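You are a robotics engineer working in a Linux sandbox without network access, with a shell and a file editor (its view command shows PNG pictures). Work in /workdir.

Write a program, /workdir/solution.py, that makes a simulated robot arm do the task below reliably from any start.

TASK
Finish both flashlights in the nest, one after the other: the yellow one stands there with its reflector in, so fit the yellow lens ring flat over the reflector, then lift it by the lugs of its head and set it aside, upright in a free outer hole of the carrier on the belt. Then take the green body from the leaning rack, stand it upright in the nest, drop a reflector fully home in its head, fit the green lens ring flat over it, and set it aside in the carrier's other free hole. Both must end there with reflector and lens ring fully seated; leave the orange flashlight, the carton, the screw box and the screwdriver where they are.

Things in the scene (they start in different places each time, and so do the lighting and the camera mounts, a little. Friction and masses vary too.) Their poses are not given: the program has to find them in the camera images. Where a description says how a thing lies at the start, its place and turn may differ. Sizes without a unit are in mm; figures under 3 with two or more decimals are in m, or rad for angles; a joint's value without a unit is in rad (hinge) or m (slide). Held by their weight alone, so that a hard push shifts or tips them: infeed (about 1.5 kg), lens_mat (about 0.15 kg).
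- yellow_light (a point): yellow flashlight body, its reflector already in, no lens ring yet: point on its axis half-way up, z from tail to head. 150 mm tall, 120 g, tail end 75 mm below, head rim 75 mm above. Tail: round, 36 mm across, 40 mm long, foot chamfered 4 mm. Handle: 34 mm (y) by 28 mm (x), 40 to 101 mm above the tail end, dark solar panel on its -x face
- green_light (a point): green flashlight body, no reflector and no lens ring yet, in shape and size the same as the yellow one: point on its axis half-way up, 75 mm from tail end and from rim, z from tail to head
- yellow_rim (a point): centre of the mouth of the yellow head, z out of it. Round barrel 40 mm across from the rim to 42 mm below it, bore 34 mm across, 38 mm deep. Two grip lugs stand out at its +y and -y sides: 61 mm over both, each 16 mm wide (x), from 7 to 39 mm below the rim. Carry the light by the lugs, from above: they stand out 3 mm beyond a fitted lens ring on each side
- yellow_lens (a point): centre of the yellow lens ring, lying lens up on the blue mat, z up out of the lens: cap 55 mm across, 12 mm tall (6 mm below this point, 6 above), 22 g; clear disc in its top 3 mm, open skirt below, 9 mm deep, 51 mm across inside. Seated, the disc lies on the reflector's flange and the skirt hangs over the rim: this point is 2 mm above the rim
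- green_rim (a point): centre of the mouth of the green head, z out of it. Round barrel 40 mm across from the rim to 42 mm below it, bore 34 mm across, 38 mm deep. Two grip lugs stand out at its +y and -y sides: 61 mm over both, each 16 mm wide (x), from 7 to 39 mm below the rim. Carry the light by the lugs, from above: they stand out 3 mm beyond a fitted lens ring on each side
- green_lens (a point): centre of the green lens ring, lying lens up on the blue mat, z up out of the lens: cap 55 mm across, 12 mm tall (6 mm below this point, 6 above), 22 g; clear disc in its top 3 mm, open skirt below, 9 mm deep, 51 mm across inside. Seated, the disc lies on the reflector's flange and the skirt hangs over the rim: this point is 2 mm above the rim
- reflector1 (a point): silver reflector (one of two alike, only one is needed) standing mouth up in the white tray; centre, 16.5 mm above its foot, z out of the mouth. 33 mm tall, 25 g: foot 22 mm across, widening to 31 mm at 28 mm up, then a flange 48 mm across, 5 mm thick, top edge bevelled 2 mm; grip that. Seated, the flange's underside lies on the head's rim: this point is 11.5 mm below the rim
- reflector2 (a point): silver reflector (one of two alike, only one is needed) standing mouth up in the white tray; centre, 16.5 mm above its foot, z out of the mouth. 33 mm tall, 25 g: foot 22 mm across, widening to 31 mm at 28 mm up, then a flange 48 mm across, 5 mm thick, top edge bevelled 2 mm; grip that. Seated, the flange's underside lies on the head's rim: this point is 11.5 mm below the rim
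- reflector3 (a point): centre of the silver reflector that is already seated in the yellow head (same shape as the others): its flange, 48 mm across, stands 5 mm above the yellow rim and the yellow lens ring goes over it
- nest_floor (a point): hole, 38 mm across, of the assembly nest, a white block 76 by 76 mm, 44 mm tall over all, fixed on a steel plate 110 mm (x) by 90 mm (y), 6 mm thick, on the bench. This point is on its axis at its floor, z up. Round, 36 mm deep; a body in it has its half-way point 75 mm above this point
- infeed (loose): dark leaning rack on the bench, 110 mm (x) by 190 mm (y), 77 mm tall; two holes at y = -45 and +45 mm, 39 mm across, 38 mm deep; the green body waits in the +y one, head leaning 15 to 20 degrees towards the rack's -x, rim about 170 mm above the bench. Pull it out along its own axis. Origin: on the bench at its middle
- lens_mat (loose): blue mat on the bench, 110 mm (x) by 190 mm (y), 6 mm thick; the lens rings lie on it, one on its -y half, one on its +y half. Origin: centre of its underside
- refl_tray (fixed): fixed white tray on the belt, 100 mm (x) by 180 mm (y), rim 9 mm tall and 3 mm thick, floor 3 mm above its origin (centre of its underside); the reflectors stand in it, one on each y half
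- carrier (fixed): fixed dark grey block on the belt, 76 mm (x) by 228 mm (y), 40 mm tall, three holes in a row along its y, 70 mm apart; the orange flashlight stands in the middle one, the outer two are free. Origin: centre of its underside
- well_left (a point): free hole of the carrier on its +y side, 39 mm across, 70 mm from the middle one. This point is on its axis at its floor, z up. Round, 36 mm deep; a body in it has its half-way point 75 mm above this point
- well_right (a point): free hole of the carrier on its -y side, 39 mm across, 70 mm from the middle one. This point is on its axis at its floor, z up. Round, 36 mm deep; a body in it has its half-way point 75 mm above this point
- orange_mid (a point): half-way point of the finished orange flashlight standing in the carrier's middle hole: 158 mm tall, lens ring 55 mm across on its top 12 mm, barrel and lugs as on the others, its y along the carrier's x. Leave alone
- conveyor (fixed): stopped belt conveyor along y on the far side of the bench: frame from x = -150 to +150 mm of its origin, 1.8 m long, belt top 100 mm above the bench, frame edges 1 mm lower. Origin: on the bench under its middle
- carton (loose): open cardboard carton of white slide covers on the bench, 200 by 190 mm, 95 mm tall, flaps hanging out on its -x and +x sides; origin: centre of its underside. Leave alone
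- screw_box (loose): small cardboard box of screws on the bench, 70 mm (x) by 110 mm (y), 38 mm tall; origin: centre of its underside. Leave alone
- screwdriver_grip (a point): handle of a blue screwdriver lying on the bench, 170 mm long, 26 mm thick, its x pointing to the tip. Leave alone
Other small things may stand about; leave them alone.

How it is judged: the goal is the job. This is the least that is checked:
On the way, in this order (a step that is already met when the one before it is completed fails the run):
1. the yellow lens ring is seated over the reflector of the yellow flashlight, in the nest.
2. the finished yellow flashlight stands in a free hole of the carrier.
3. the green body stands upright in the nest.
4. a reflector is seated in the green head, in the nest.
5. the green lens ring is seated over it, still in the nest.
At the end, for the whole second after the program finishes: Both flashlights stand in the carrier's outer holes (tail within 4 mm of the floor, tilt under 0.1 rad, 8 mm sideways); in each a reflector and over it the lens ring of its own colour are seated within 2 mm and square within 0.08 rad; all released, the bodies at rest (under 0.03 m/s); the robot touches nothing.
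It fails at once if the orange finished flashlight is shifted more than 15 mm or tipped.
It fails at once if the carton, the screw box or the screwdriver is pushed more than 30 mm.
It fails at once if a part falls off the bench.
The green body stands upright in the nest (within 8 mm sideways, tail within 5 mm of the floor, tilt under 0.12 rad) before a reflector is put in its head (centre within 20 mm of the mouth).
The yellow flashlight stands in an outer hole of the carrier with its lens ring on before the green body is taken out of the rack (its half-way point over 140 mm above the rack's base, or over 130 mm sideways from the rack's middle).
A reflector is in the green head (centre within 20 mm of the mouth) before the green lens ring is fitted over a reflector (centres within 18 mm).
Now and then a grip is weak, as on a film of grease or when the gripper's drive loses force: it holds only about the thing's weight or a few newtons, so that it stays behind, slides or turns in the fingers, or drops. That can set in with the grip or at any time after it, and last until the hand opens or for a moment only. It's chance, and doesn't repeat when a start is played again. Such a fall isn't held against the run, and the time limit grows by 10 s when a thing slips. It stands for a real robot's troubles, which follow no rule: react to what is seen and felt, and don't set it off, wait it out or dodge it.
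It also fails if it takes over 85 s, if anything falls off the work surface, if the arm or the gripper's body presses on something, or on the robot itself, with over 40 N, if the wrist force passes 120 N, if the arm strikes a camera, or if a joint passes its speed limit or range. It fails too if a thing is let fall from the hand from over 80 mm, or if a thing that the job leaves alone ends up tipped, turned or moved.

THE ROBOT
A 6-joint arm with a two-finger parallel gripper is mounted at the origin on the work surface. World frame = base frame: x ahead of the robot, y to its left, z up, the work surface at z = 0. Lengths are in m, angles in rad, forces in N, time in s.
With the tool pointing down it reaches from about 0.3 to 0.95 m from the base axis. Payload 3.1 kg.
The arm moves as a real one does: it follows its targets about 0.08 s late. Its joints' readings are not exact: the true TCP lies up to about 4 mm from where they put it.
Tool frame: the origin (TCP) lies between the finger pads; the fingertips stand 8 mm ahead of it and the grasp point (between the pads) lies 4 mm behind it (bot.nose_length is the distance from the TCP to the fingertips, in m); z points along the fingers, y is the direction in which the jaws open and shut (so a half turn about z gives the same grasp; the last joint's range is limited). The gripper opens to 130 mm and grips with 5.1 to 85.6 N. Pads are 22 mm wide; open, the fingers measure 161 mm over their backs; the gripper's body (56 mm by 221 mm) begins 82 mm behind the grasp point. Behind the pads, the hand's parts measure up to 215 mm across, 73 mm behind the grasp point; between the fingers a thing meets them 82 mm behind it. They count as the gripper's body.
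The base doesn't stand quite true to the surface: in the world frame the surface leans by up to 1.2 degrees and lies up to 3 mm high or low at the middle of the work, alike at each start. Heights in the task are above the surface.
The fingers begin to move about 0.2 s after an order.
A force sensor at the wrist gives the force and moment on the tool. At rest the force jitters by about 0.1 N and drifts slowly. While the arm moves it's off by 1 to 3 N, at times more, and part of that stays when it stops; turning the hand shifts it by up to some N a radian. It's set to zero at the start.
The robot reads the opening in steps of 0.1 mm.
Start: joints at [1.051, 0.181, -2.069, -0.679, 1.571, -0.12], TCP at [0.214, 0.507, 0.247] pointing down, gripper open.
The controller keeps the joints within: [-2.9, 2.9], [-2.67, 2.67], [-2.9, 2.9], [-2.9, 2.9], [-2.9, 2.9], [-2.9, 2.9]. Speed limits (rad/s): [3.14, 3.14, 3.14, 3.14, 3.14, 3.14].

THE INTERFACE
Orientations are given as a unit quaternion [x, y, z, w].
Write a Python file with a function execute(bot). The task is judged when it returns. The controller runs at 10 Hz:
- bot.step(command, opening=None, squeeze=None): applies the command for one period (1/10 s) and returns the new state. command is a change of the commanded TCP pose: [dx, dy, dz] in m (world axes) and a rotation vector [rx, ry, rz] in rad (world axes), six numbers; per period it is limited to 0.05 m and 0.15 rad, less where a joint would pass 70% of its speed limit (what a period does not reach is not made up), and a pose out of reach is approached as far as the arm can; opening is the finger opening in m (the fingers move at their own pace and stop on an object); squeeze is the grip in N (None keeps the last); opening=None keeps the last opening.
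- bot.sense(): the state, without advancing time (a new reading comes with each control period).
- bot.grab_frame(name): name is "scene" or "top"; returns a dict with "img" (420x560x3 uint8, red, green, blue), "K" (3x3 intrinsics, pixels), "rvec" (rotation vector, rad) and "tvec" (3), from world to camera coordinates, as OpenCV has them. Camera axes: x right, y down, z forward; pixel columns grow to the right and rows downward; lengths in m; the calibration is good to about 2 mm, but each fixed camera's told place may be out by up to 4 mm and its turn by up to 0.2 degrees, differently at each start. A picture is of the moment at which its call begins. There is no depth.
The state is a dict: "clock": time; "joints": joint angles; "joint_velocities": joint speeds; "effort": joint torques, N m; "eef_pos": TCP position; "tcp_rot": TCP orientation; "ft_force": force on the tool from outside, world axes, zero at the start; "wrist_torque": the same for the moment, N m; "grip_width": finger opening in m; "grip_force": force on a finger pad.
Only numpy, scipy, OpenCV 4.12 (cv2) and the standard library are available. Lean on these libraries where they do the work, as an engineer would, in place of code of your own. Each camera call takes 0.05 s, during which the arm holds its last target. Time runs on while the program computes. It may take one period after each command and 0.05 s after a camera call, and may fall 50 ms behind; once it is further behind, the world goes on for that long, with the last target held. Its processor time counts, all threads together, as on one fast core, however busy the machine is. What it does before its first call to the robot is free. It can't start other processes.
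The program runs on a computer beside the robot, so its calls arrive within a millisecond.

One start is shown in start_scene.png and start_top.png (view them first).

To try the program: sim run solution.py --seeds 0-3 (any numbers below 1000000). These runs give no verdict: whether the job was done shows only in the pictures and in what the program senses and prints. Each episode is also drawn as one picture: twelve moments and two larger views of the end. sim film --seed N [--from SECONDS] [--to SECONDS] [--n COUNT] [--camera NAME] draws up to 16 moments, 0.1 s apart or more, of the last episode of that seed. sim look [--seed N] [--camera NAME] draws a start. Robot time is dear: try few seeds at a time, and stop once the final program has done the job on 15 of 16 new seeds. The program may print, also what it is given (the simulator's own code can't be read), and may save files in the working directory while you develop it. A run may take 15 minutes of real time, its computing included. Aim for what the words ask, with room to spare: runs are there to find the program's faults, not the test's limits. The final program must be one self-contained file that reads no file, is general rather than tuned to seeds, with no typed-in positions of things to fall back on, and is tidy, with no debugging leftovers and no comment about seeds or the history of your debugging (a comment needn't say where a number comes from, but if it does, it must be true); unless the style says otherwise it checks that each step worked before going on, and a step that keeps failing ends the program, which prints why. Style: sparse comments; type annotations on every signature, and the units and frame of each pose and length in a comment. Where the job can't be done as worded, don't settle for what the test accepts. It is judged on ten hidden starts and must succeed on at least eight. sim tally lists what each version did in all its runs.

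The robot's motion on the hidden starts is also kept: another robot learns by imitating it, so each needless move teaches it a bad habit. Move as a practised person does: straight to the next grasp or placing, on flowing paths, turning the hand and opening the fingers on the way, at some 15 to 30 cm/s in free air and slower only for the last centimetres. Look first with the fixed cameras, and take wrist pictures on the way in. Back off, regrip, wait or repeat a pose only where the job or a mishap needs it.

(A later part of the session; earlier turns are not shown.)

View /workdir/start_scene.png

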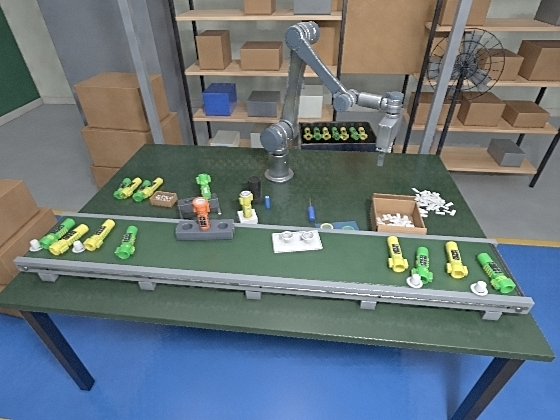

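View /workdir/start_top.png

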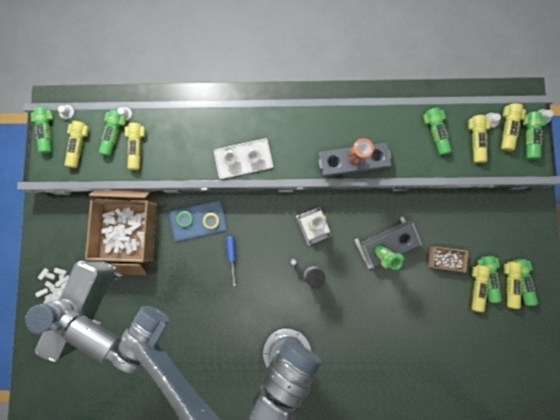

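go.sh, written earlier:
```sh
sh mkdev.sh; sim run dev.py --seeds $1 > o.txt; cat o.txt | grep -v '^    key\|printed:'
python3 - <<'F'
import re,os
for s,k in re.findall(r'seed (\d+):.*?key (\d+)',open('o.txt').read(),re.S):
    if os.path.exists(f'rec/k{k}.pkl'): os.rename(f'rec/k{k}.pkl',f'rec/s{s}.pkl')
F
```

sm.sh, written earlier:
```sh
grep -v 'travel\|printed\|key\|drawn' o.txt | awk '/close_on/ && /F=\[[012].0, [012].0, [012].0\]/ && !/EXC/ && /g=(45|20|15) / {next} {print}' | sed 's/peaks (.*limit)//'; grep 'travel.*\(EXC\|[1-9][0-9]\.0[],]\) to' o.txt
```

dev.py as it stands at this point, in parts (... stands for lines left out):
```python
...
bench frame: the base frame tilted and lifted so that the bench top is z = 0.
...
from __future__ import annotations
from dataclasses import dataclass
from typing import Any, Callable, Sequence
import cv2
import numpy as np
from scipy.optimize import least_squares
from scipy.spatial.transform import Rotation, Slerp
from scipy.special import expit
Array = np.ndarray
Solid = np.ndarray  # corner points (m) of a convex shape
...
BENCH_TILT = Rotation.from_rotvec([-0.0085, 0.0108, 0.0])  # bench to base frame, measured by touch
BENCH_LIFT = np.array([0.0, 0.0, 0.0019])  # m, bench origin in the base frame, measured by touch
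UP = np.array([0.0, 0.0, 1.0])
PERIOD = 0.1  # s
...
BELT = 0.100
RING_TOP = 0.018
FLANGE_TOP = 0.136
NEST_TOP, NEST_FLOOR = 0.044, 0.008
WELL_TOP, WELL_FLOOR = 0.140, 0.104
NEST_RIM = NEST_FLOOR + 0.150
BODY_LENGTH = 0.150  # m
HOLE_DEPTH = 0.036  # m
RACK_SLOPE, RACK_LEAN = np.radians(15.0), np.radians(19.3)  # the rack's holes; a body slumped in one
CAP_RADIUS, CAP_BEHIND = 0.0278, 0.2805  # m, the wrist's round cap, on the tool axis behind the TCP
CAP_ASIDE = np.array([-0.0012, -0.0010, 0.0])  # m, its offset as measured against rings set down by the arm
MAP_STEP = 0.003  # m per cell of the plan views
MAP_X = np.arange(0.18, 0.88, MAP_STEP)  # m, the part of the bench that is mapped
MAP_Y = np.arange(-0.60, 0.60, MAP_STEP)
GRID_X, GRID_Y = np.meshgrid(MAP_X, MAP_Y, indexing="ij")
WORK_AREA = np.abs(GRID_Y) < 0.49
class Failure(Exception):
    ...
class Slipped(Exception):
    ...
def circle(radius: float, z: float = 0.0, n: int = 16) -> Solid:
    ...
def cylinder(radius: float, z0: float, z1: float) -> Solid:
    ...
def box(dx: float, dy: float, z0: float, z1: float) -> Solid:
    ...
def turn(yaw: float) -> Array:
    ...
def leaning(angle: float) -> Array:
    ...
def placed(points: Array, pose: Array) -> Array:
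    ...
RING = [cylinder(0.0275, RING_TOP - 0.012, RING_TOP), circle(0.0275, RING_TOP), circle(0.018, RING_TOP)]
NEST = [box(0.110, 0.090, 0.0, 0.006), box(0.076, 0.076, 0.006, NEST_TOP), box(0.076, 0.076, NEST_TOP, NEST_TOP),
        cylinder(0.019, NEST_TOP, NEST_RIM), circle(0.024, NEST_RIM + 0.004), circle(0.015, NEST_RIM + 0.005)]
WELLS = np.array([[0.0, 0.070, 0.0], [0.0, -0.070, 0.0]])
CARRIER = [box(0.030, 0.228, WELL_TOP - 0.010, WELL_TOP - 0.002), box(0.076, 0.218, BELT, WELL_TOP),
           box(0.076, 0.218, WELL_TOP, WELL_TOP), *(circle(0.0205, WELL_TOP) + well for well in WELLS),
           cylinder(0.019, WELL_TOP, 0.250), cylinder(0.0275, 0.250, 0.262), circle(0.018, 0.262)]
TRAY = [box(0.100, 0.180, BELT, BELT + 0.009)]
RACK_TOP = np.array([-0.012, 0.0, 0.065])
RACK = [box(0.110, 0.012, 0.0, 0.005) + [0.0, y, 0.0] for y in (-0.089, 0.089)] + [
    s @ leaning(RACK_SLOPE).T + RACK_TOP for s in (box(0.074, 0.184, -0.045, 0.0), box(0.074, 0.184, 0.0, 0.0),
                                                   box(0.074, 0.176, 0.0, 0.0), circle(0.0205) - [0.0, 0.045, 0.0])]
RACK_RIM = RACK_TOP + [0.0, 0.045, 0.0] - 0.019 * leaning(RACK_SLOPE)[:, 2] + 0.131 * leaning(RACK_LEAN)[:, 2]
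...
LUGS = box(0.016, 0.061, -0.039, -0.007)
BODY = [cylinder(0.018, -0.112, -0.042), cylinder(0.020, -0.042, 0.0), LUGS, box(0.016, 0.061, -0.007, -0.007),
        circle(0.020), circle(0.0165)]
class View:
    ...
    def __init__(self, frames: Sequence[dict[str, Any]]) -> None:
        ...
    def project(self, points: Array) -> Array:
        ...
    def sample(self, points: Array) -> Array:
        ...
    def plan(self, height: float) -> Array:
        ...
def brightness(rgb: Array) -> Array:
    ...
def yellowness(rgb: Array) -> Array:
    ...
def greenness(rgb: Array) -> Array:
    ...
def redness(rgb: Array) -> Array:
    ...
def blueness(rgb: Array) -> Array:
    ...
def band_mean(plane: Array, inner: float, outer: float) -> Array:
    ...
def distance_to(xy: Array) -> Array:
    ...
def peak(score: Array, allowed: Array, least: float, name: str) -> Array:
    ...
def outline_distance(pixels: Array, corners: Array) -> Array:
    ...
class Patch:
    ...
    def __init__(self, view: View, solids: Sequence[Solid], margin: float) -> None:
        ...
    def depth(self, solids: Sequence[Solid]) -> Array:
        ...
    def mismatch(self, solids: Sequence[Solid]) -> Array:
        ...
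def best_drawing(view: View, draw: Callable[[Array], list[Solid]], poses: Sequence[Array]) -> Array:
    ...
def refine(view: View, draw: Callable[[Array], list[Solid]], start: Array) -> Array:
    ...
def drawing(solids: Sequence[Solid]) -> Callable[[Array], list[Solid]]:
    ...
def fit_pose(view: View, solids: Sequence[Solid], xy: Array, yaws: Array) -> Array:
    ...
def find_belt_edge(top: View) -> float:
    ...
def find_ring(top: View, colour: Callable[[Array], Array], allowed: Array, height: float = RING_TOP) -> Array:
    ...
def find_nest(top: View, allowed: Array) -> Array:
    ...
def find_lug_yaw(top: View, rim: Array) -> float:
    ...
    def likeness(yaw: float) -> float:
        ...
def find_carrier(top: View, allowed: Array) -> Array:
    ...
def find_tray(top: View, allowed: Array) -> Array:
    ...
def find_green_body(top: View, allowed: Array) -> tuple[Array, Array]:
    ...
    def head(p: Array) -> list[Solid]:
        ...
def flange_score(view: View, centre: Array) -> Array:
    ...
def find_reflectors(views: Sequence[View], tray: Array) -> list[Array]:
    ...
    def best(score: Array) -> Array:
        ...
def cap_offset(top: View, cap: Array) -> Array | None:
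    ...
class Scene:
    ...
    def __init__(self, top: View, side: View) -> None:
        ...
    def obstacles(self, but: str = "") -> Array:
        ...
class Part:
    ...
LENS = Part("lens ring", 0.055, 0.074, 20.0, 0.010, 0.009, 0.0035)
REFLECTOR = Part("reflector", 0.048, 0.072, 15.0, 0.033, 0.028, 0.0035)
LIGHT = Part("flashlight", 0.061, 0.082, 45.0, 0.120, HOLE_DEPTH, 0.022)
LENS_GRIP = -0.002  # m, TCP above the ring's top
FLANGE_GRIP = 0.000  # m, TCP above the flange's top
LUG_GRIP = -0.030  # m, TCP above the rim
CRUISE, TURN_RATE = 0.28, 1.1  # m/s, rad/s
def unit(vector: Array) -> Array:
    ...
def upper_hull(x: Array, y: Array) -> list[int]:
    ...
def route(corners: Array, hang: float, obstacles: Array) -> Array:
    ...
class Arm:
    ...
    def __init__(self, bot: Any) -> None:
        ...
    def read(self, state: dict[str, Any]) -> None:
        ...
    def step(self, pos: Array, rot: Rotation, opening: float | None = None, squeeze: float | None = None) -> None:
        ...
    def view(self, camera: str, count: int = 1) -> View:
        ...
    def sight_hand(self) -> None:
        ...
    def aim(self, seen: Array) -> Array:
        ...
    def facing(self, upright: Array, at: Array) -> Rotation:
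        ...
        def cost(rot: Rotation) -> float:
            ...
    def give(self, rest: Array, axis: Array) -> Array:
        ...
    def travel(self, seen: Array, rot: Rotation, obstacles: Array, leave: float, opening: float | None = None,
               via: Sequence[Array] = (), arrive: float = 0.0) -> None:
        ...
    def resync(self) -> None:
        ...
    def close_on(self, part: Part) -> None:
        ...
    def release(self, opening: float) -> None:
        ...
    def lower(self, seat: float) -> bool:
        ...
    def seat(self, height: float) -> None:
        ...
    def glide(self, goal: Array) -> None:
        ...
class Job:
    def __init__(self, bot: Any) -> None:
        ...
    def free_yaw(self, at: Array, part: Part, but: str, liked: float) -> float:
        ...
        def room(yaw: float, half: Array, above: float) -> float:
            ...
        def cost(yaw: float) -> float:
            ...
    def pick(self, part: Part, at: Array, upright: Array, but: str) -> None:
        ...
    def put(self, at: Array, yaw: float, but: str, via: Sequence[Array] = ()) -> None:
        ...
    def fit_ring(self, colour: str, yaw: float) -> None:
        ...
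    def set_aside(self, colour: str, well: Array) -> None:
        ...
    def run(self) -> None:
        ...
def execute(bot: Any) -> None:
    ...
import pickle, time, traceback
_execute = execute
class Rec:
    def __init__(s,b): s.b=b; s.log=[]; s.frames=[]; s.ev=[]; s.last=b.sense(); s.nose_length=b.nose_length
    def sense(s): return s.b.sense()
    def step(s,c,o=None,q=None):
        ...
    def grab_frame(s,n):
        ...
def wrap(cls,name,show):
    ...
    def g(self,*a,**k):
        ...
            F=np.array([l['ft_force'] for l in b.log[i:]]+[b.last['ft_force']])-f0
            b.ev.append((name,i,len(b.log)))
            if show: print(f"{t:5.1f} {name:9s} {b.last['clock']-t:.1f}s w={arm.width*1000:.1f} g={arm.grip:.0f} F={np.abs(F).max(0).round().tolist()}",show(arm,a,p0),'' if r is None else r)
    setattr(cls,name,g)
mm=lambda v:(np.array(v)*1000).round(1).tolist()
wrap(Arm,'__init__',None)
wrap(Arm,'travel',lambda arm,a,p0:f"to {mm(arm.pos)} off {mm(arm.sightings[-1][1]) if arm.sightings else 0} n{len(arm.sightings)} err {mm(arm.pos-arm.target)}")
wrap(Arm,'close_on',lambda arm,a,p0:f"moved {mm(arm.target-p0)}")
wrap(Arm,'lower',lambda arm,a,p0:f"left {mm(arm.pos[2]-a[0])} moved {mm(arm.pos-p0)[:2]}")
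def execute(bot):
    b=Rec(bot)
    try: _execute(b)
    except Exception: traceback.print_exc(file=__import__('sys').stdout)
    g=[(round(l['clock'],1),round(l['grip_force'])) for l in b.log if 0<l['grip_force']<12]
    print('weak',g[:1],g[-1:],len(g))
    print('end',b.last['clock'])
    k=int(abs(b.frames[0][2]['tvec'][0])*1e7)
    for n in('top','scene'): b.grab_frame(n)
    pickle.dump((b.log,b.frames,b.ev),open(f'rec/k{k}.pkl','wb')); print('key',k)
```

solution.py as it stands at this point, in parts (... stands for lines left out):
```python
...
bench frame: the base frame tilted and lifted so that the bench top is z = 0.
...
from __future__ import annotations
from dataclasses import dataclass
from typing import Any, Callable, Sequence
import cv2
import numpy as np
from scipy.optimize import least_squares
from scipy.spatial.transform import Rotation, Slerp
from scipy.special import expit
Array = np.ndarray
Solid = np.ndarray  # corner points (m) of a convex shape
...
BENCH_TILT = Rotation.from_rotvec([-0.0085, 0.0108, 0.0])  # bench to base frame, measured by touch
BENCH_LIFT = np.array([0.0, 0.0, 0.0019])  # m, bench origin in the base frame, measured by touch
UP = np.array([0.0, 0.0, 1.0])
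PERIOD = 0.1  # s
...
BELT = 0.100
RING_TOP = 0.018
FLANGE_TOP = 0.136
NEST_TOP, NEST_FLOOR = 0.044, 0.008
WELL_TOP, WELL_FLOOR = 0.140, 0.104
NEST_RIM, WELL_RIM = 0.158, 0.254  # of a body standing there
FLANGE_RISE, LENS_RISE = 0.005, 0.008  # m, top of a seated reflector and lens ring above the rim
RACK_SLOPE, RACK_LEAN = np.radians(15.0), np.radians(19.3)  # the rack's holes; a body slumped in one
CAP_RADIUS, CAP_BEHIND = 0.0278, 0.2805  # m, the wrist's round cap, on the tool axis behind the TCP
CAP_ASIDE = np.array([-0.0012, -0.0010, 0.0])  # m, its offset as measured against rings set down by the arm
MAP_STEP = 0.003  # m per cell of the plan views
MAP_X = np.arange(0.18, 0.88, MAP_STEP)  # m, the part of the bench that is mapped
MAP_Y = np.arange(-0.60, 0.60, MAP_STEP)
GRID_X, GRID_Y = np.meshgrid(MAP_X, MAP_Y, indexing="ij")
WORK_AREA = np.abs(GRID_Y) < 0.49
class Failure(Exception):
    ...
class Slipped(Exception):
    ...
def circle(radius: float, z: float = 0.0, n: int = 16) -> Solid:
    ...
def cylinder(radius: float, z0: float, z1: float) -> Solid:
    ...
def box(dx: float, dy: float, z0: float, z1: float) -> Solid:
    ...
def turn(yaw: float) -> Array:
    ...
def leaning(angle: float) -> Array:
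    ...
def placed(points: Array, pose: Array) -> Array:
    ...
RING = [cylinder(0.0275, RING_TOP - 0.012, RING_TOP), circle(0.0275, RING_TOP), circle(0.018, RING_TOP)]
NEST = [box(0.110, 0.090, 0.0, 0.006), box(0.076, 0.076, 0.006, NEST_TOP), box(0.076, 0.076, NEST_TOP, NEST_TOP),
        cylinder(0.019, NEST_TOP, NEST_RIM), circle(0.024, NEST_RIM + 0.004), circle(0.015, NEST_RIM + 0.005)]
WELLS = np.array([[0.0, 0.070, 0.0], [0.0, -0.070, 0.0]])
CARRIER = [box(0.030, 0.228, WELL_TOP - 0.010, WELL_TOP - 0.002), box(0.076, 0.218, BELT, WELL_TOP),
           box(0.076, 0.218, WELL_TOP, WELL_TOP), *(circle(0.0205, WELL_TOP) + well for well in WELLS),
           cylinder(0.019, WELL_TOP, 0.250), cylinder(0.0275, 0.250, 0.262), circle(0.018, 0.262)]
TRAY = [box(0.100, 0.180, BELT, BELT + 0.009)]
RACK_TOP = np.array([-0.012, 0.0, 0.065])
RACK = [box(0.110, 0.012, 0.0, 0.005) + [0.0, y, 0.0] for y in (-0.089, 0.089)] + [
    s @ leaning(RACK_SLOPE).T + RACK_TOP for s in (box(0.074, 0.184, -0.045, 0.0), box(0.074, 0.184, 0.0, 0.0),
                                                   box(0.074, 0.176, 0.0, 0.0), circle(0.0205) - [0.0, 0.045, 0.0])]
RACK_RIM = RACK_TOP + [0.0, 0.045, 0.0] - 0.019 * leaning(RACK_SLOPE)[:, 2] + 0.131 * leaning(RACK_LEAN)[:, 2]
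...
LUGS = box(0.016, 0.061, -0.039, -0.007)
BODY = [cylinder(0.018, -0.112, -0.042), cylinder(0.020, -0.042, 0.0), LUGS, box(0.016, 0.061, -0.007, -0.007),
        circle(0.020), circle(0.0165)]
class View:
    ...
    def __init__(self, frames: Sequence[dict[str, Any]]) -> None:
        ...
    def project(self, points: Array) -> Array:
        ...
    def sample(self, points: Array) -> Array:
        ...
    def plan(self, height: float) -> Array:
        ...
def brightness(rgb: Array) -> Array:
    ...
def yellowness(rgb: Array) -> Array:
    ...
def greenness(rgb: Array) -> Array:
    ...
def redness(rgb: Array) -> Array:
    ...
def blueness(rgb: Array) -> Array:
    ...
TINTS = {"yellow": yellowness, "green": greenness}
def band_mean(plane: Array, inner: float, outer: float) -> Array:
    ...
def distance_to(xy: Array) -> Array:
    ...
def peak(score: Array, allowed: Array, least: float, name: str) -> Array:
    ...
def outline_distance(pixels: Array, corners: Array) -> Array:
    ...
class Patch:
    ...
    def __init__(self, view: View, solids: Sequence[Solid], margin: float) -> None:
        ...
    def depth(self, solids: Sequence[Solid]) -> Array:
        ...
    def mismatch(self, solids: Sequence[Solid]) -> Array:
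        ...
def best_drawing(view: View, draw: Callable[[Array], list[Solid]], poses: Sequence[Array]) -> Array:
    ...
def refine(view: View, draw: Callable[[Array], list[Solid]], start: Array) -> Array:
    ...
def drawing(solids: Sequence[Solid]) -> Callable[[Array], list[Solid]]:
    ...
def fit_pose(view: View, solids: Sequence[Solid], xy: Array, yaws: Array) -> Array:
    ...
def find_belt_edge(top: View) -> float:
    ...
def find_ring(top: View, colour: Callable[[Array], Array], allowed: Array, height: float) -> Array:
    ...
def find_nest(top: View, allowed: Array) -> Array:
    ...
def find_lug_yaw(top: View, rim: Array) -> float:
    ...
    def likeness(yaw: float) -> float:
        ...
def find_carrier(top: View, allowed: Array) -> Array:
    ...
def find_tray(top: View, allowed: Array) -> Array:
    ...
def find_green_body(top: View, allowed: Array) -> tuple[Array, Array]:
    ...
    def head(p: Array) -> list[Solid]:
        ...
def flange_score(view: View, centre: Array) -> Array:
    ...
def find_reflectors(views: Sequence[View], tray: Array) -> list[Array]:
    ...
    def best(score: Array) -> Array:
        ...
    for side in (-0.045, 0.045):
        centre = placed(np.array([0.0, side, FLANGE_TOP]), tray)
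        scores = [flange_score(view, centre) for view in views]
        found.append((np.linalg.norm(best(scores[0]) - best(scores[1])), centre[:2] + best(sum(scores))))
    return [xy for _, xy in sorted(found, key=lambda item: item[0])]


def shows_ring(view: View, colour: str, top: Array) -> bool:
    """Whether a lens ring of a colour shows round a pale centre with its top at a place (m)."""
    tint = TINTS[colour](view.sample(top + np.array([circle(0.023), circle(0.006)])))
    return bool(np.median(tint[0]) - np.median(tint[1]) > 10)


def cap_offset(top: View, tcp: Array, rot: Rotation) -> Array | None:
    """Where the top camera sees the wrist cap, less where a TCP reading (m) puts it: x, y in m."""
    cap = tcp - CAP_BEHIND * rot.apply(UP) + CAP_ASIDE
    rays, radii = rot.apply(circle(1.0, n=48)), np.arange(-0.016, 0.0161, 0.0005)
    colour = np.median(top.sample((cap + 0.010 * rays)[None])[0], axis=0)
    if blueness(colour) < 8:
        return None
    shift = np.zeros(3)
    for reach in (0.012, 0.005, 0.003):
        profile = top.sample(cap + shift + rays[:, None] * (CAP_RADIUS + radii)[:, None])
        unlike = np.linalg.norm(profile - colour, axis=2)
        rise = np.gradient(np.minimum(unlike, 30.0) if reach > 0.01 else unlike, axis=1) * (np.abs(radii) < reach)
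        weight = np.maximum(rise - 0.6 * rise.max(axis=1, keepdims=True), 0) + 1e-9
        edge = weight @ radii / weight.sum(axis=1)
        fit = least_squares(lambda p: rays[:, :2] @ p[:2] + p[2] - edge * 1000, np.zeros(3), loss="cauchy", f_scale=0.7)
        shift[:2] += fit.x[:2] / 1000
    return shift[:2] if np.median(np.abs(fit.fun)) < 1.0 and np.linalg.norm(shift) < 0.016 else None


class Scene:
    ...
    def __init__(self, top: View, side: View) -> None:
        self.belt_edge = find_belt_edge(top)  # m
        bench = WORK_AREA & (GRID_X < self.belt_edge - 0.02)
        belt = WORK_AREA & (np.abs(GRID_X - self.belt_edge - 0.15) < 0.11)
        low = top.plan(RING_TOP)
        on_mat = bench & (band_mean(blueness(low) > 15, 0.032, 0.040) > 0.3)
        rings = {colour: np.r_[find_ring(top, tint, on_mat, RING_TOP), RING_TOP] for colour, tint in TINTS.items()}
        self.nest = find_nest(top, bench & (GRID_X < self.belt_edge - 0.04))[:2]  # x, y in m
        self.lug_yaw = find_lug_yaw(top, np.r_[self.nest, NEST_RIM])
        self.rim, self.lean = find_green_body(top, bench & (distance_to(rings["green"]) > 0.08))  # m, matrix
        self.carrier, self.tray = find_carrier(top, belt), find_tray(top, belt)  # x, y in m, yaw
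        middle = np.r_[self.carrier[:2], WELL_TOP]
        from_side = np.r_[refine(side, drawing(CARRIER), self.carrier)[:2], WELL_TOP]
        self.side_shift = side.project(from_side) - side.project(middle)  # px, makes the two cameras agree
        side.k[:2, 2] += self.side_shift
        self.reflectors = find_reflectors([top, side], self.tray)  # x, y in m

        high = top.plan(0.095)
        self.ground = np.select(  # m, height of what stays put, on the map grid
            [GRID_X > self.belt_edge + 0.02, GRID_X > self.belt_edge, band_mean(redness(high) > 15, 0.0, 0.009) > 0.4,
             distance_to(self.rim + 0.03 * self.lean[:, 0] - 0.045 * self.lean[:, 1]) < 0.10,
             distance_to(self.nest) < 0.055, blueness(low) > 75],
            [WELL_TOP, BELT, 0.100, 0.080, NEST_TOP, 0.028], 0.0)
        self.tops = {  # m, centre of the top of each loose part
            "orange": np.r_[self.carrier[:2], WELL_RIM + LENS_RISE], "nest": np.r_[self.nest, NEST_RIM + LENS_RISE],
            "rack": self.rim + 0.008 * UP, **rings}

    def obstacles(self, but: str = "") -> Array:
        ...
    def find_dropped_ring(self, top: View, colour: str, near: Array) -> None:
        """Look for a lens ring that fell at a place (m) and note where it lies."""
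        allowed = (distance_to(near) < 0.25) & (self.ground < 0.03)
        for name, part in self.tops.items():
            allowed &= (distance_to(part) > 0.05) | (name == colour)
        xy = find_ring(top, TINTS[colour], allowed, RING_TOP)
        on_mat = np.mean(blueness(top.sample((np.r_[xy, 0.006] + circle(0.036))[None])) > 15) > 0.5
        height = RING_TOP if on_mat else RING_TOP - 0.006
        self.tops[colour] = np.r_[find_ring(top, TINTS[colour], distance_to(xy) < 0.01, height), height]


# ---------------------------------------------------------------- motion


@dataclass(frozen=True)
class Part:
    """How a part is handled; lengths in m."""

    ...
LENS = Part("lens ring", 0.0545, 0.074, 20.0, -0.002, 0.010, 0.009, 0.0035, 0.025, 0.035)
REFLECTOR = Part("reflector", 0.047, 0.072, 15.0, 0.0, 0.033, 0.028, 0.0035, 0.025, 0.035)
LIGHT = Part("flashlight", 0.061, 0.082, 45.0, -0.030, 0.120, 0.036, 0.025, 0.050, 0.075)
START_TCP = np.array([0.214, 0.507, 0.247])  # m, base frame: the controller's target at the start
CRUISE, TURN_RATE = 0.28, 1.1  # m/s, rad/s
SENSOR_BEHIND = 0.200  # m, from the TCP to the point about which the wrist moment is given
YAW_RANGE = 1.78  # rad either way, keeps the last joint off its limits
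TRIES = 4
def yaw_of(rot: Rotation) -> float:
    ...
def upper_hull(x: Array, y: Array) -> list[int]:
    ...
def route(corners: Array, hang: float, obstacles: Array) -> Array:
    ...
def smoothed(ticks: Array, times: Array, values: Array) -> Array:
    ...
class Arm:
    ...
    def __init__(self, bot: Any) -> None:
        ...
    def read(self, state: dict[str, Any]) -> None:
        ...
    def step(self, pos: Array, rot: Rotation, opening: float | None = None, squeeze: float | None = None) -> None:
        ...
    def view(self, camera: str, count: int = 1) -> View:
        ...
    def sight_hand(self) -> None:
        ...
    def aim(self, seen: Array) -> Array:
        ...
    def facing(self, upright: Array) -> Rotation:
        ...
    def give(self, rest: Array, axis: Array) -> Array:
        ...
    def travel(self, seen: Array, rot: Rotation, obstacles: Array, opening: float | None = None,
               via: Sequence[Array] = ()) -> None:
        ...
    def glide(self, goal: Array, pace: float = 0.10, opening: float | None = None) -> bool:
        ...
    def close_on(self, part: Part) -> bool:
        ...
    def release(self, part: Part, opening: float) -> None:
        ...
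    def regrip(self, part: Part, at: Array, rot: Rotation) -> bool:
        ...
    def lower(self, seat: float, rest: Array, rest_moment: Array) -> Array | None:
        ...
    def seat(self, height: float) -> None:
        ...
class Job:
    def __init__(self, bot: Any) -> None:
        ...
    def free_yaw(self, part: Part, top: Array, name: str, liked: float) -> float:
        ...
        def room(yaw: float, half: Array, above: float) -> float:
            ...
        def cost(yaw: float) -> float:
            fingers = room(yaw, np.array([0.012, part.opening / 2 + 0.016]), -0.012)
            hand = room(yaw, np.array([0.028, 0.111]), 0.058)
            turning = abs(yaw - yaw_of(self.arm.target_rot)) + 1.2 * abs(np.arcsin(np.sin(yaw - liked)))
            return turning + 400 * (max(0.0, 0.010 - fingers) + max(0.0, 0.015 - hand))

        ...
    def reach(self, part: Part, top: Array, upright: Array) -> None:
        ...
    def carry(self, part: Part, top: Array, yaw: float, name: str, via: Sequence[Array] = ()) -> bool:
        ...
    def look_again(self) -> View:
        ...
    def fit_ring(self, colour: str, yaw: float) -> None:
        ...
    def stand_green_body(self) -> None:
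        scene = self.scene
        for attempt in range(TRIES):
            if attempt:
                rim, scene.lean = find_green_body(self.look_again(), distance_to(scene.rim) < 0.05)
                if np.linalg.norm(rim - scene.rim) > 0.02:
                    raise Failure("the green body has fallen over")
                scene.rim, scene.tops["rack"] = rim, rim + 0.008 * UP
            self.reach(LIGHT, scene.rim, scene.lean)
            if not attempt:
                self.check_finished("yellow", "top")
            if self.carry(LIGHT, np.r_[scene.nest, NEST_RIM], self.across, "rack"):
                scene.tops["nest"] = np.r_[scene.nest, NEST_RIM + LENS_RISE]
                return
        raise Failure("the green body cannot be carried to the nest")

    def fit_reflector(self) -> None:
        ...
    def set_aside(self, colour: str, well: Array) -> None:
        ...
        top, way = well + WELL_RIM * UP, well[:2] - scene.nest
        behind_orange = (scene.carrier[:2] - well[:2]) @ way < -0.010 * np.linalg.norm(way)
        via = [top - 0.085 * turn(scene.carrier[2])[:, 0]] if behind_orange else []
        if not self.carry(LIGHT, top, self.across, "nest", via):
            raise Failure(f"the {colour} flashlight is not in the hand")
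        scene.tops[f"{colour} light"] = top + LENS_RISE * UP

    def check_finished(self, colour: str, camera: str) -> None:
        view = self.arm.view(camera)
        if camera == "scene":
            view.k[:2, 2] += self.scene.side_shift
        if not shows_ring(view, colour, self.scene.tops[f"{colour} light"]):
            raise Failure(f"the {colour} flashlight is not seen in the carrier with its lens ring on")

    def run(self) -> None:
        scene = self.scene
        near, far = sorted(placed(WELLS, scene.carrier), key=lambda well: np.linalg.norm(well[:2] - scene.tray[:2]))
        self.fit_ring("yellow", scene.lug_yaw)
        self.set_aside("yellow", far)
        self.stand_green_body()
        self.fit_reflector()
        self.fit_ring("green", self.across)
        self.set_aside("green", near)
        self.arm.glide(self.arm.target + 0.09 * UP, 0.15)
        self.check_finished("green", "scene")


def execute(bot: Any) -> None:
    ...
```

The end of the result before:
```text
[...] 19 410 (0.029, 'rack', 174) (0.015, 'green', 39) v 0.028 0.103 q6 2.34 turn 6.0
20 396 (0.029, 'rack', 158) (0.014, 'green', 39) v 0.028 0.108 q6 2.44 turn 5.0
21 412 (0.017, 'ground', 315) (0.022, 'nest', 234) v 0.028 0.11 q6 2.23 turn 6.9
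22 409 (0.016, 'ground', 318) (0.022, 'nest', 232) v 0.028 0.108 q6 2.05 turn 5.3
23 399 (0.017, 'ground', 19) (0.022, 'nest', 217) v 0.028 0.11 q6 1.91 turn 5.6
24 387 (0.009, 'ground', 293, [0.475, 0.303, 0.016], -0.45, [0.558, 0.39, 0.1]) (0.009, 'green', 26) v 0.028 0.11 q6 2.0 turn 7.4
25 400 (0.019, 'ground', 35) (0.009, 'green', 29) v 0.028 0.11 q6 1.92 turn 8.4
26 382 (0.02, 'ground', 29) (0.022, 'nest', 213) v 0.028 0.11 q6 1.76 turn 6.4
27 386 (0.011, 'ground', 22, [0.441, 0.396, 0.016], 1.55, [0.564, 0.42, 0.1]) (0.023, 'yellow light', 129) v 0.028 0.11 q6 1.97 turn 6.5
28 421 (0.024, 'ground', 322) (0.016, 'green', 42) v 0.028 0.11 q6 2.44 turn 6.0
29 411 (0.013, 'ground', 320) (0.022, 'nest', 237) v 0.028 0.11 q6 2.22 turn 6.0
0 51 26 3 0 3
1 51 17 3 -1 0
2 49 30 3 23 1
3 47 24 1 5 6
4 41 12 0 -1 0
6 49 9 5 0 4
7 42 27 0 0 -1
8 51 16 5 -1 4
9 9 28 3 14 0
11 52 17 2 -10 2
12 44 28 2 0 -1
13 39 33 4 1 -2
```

```bash
cd /workdir; python3 - <<'E'
s=open('solution.py').read()
a=s.index("def shows_ring(");b=s.index("def cap_offset(")
s=s[:a]+'''def find_cardboard(top: View) -> Array:
    """Heights (m) of the carton and the screw box on the map grid."""
    brown = band_mean(redness(top.plan(0.095)) > 15, 0.0, 0.009) > 0.4
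    _, labels, stats, _ = cv2.connectedComponentsWithStats(brown.astype(np.uint8))
    return brown * np.where(stats[:, cv2.CC_STAT_HEIGHT] * MAP_STEP > 0.15, 0.097, 0.040)[labels]


'''+s[b:]
a=s.index("        high = top.plan(0.095)");b=s.index("        self.tops = {")
s=s[:a]+'''        rack = self.rim + 0.03 * self.lean[:, 0] - 0.045 * self.lean[:, 1]
        self.ground = np.max([  # m, height of what stays put, on the map grid
            find_cardboard(top), BELT * (GRID_X > self.belt_edge), WELL_TOP * (GRID_X > self.belt_edge + 0.02),
            0.080 * (distance_to(rack) < 0.10), NEST_TOP * (distance_to(self.nest) < 0.055),
            0.028 * (blueness(low) > 75)], axis=0)
'''+s[b:]
s=s.replace('''self.tops[colour] = np.r_[find_ring(top, TINTS[colour], distance_to(xy) < 0.01, height), height]
''','''self.tops[colour] = np.r_[find_ring(top, TINTS[colour], distance_to(xy) < 0.01, height), height]

    def shows_finished(self, side: View, colour: str) -> bool:
        """Whether the flashlight of a colour stands in its hole of the carrier with its lens ring on."""
        side.k[:2, 2] += self.side_shift
        ring = [[0.0, y, z] for y in (-0.023, 0.023) for z in (-0.004, -0.001)]  # m from the centre of its top
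        handle = [[0.014, 0.0, z] for z in np.linspace(-0.11, -0.07, 4)]
        tint = TINTS[colour](side.sample(self.tops[f"{colour} light"] + np.array([ring, handle])))
        return bool(tint[0].max() > 10 and tint[1].mean() > 12)
''')
a=s.index("    def check_finished(");b=s.index("    def run(")
s=s[:a]+'''    def check_finished(self, colour: str) -> None:
        if not self.scene.shows_finished(self.arm.view("scene"), colour):
            raise Failure(f"the {colour} flashlight is not seen in the carrier with its lens ring on")

'''+s[b:]
s=s.replace('check_finished("yellow", "top")','check_finished("yellow")').replace('check_finished("green", "scene")','check_finished("green")')
s=s.replace('''            hand = room(yaw, np.array([0.028, 0.111]), 0.058)
''','''            slides = room(yaw, np.array([0.028, part.opening / 2 + 0.043]), 0.058)
            body = room(yaw, np.array([0.028, 0.111]), 0.070)
''').replace("400 * (max(0.0, 0.010 - fingers) + max(0.0, 0.015 - hand))","np.dot([400, 400, 200], np.maximum(0.0, [0.010 - fingers, 0.015 - slides, 0.015 - body]))")
open('solution.py','w').write(s)
d=open('mkdev.sh').read()
d=d.replace("if 0<l['grip_force']<12]","if 2<l['grip_force']<12]").replace("wrap(Arm,'close_on'","wrap(Arm,'regrip',lambda arm,a,p0:'')\nwrap(Arm,'close_on'")
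open('mkdev.sh','w').write(d)
E
export OMP_NUM_THREADS=1 OPENBLAS_NUM_THREADS=1; python3 fake.py | awk '$3<"(0.015"'; for s in 5 7 10 13; do sh go.sh $s >/dev/null; sh sm.sh; done
```

```text
1 377 (0.007, 'ground', 26, [0.431, 0.363, 0.016], 1.25, [0.552, 0.354, 0.1]) (0.022, 'nest', 201) v 0.028 0.109 q6 1.81 turn 4.1
3 409 (0.013, 'ground', 25) (0.014, 'green', 26) v 0.028 0.11 q6 1.89 turn 8.1
15 390 (0.001, 'ground', 288, [0.46, 0.402, 0.016], 1.6, [0.558, 0.384, 0.1]) (0.022, 'nest', 204) v 0.028 0.11 q6 1.8 turn 5.9
24 387 (0.009, 'ground', 293, [0.475, 0.303, 0.016], -0.45, [0.558, 0.39, 0.1]) (0.009, 'green', 26) v 0.028 0.11 q6 2.0 turn 7.4
27 385 (0.011, 'ground', 22, [0.441, 0.396, 0.016], 1.55, [0.564, 0.42, 0.1]) (0.023, 'yellow light', 128) v 0.028 0.11 q6 1.97 turn 6.5
29 408 (0.013, 'ground', 317) (0.022, 'nest', 234) v 0.028 0.11 q6 2.22 turn 6.0
seed 5: ran (48.77 s, 0.57 s of it while the program computed)
  : {'wrist_N': 48.9, 'joint_speed': 0.55}
      7.9 lower     1.2s w=54.1 g=20 F=[0.0, 1.0, 2.0] left -5.4 moved [0.2, 0.1] 
     13.6 lower     1.6s w=60.7 g=45 F=[2.0, 1.0, 6.0] left 0.0 moved [0.6, -0.5] 
     19.7 close_on  0.6s w=60.7 g=41 F=[1.0, 1.0, 1.0] moved [0.4, -0.4, 0.2] True
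     22.9 lower     2.2s w=60.6 g=45 F=[2.0, 1.0, 11.0] left 26.2 moved [-0.0, 0.9] [-0.01265909 -0.0186536 ]
     25.6 lower     1.1s w=60.6 g=45 F=[21.0, 9.0, 50.0] left 25.3 moved [0.7, 2.0] [ 0.01640522 -0.01770651]
     27.2 lower     1.1s w=60.6 g=45 F=[16.0, 7.0, 43.0] left 24.3 moved [0.4, 3.3] 
     33.4 lower     1.0s w=47.0 g=15 F=[1.0, 1.0, 8.0] left -0.0 moved [0.8, 0.1] 
     39.8 lower     1.0s w=55.2 g=20 F=[2.0, 1.0, 11.0] left -0.6 moved [1.2, 0.2] 
     44.7 lower     1.6s w=60.9 g=45 F=[2.0, 0.0, 8.0] left 0.1 moved [0.7, -0.1] 
    both flashlights are finished and stand in the carrier
    weak [] [] 0
    end 47.3167
1 run
seed 7: ran (43.61 s, 0.21 s of it while the program computed)
  : {'wrist_N': 33.22, 'joint_speed': 0.55}
      6.5 lower     1.0s w=55.3 g=20 F=[1.0, 0.0, 8.0] left -0.5 moved [0.8, -0.0] 
     11.1 lower     1.7s w=60.8 g=45 F=[5.0, 2.0, 10.0] left -0.2 moved [0.3, 0.3] 
     19.8 lower     1.0s w=61.0 g=45 F=[4.0, 1.0, 15.0] left 34.8 moved [1.0, 0.0] [ 0.01887381 -0.00093294]
     21.2 lower     1.7s w=60.9 g=44 F=[11.0, 4.0, 27.0] left -0.2 moved [-0.9, -1.3] 
     28.6 lower     1.0s w=47.0 g=15 F=[2.0, 1.0, 12.0] left -0.4 moved [1.4, 0.1] 
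     35.0 lower     0.9s w=54.4 g=20 F=[2.0, 1.0, 10.0] left 0.0 moved [0.0, 1.5] 
     39.5 lower     1.6s w=60.7 g=45 F=[4.0, 1.0, 8.0] left -0.1 moved [0.5, 0.2] 
    both flashlights are finished and stand in the carrier
    weak [] [] 0
    end 42.1583
1 run
seed 10: ran (41.0 s, 0.5 s of it while the program computed)
  : {'wrist_N': 15.37, 'joint_speed': 0.55}
      5.6 lower     1.1s w=54.9 g=20 F=[0.0, 0.0, 8.0] left -0.7 moved [1.0, 0.2] 
     10.8 lower     1.6s w=60.8 g=45 F=[1.0, 0.0, 8.0] left 0.2 moved [0.8, -0.4] 
     19.0 lower     1.9s w=60.9 g=44 F=[9.0, 1.0, 15.0] left 0.3 moved [-2.6, 0.1] 
     26.0 lower     1.0s w=47.0 g=15 F=[2.0, 1.0, 11.0] left -0.4 moved [1.2, 0.5] 
     32.2 lower     0.9s w=54.7 g=20 F=[1.0, 0.0, 8.0] left -0.2 moved [-0.2, 1.6] 
     36.9 lower     1.6s w=60.7 g=45 F=[2.0, 1.0, 8.0] left 0.2 moved [0.7, 0.1] 
    both flashlights are finished and stand in the carrier
    weak [(29.9, 7)] [(29.9, 7)] 1
    end 39.55
1 run
seed 13: ran (46.59 s, 0.19 s of it while the program computed)
  : {'wrist_N': 23.08, 'joint_speed': 0.49}
      5.7 lower     1.0s w=55.1 g=20 F=[1.0, 0.0, 4.0] left -0.2 moved [0.3, 0.6] 
    the flashlight slipped
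      8.3 regrip    1.6s w=60.7 g=45 F=[9.0, 3.0, 22.0]  True
     12.9 lower     1.5s w=60.7 g=45 F=[3.0, 4.0, 6.0] left 0.2 moved [0.9, 2.1] 
     21.2 lower     2.0s w=60.9 g=45 F=[12.0, 1.0, 22.0] left -0.7 moved [-2.5, -0.1] 
    the reflector slipped
     26.4 regrip    1.3s w=47.0 g=15 F=[0.0, 0.0, 0.0]  True
     29.7 lower     1.0s w=47.0 g=15 F=[1.0, 1.0, 8.0] left -0.5 moved [1.0, -0.2] 
     37.7 lower     0.9s w=54.3 g=20 F=[2.0, 1.0, 12.0] left 0.6 moved [1.4, -0.8] 
     42.4 lower     1.6s w=60.8 g=45 F=[3.0, 0.0, 9.0] left -0.1 moved [0.8, 0.1] 
    both flashlights are finished and stand in the carrier
    weak [] [] 0
    end 45.1417
1 run
```

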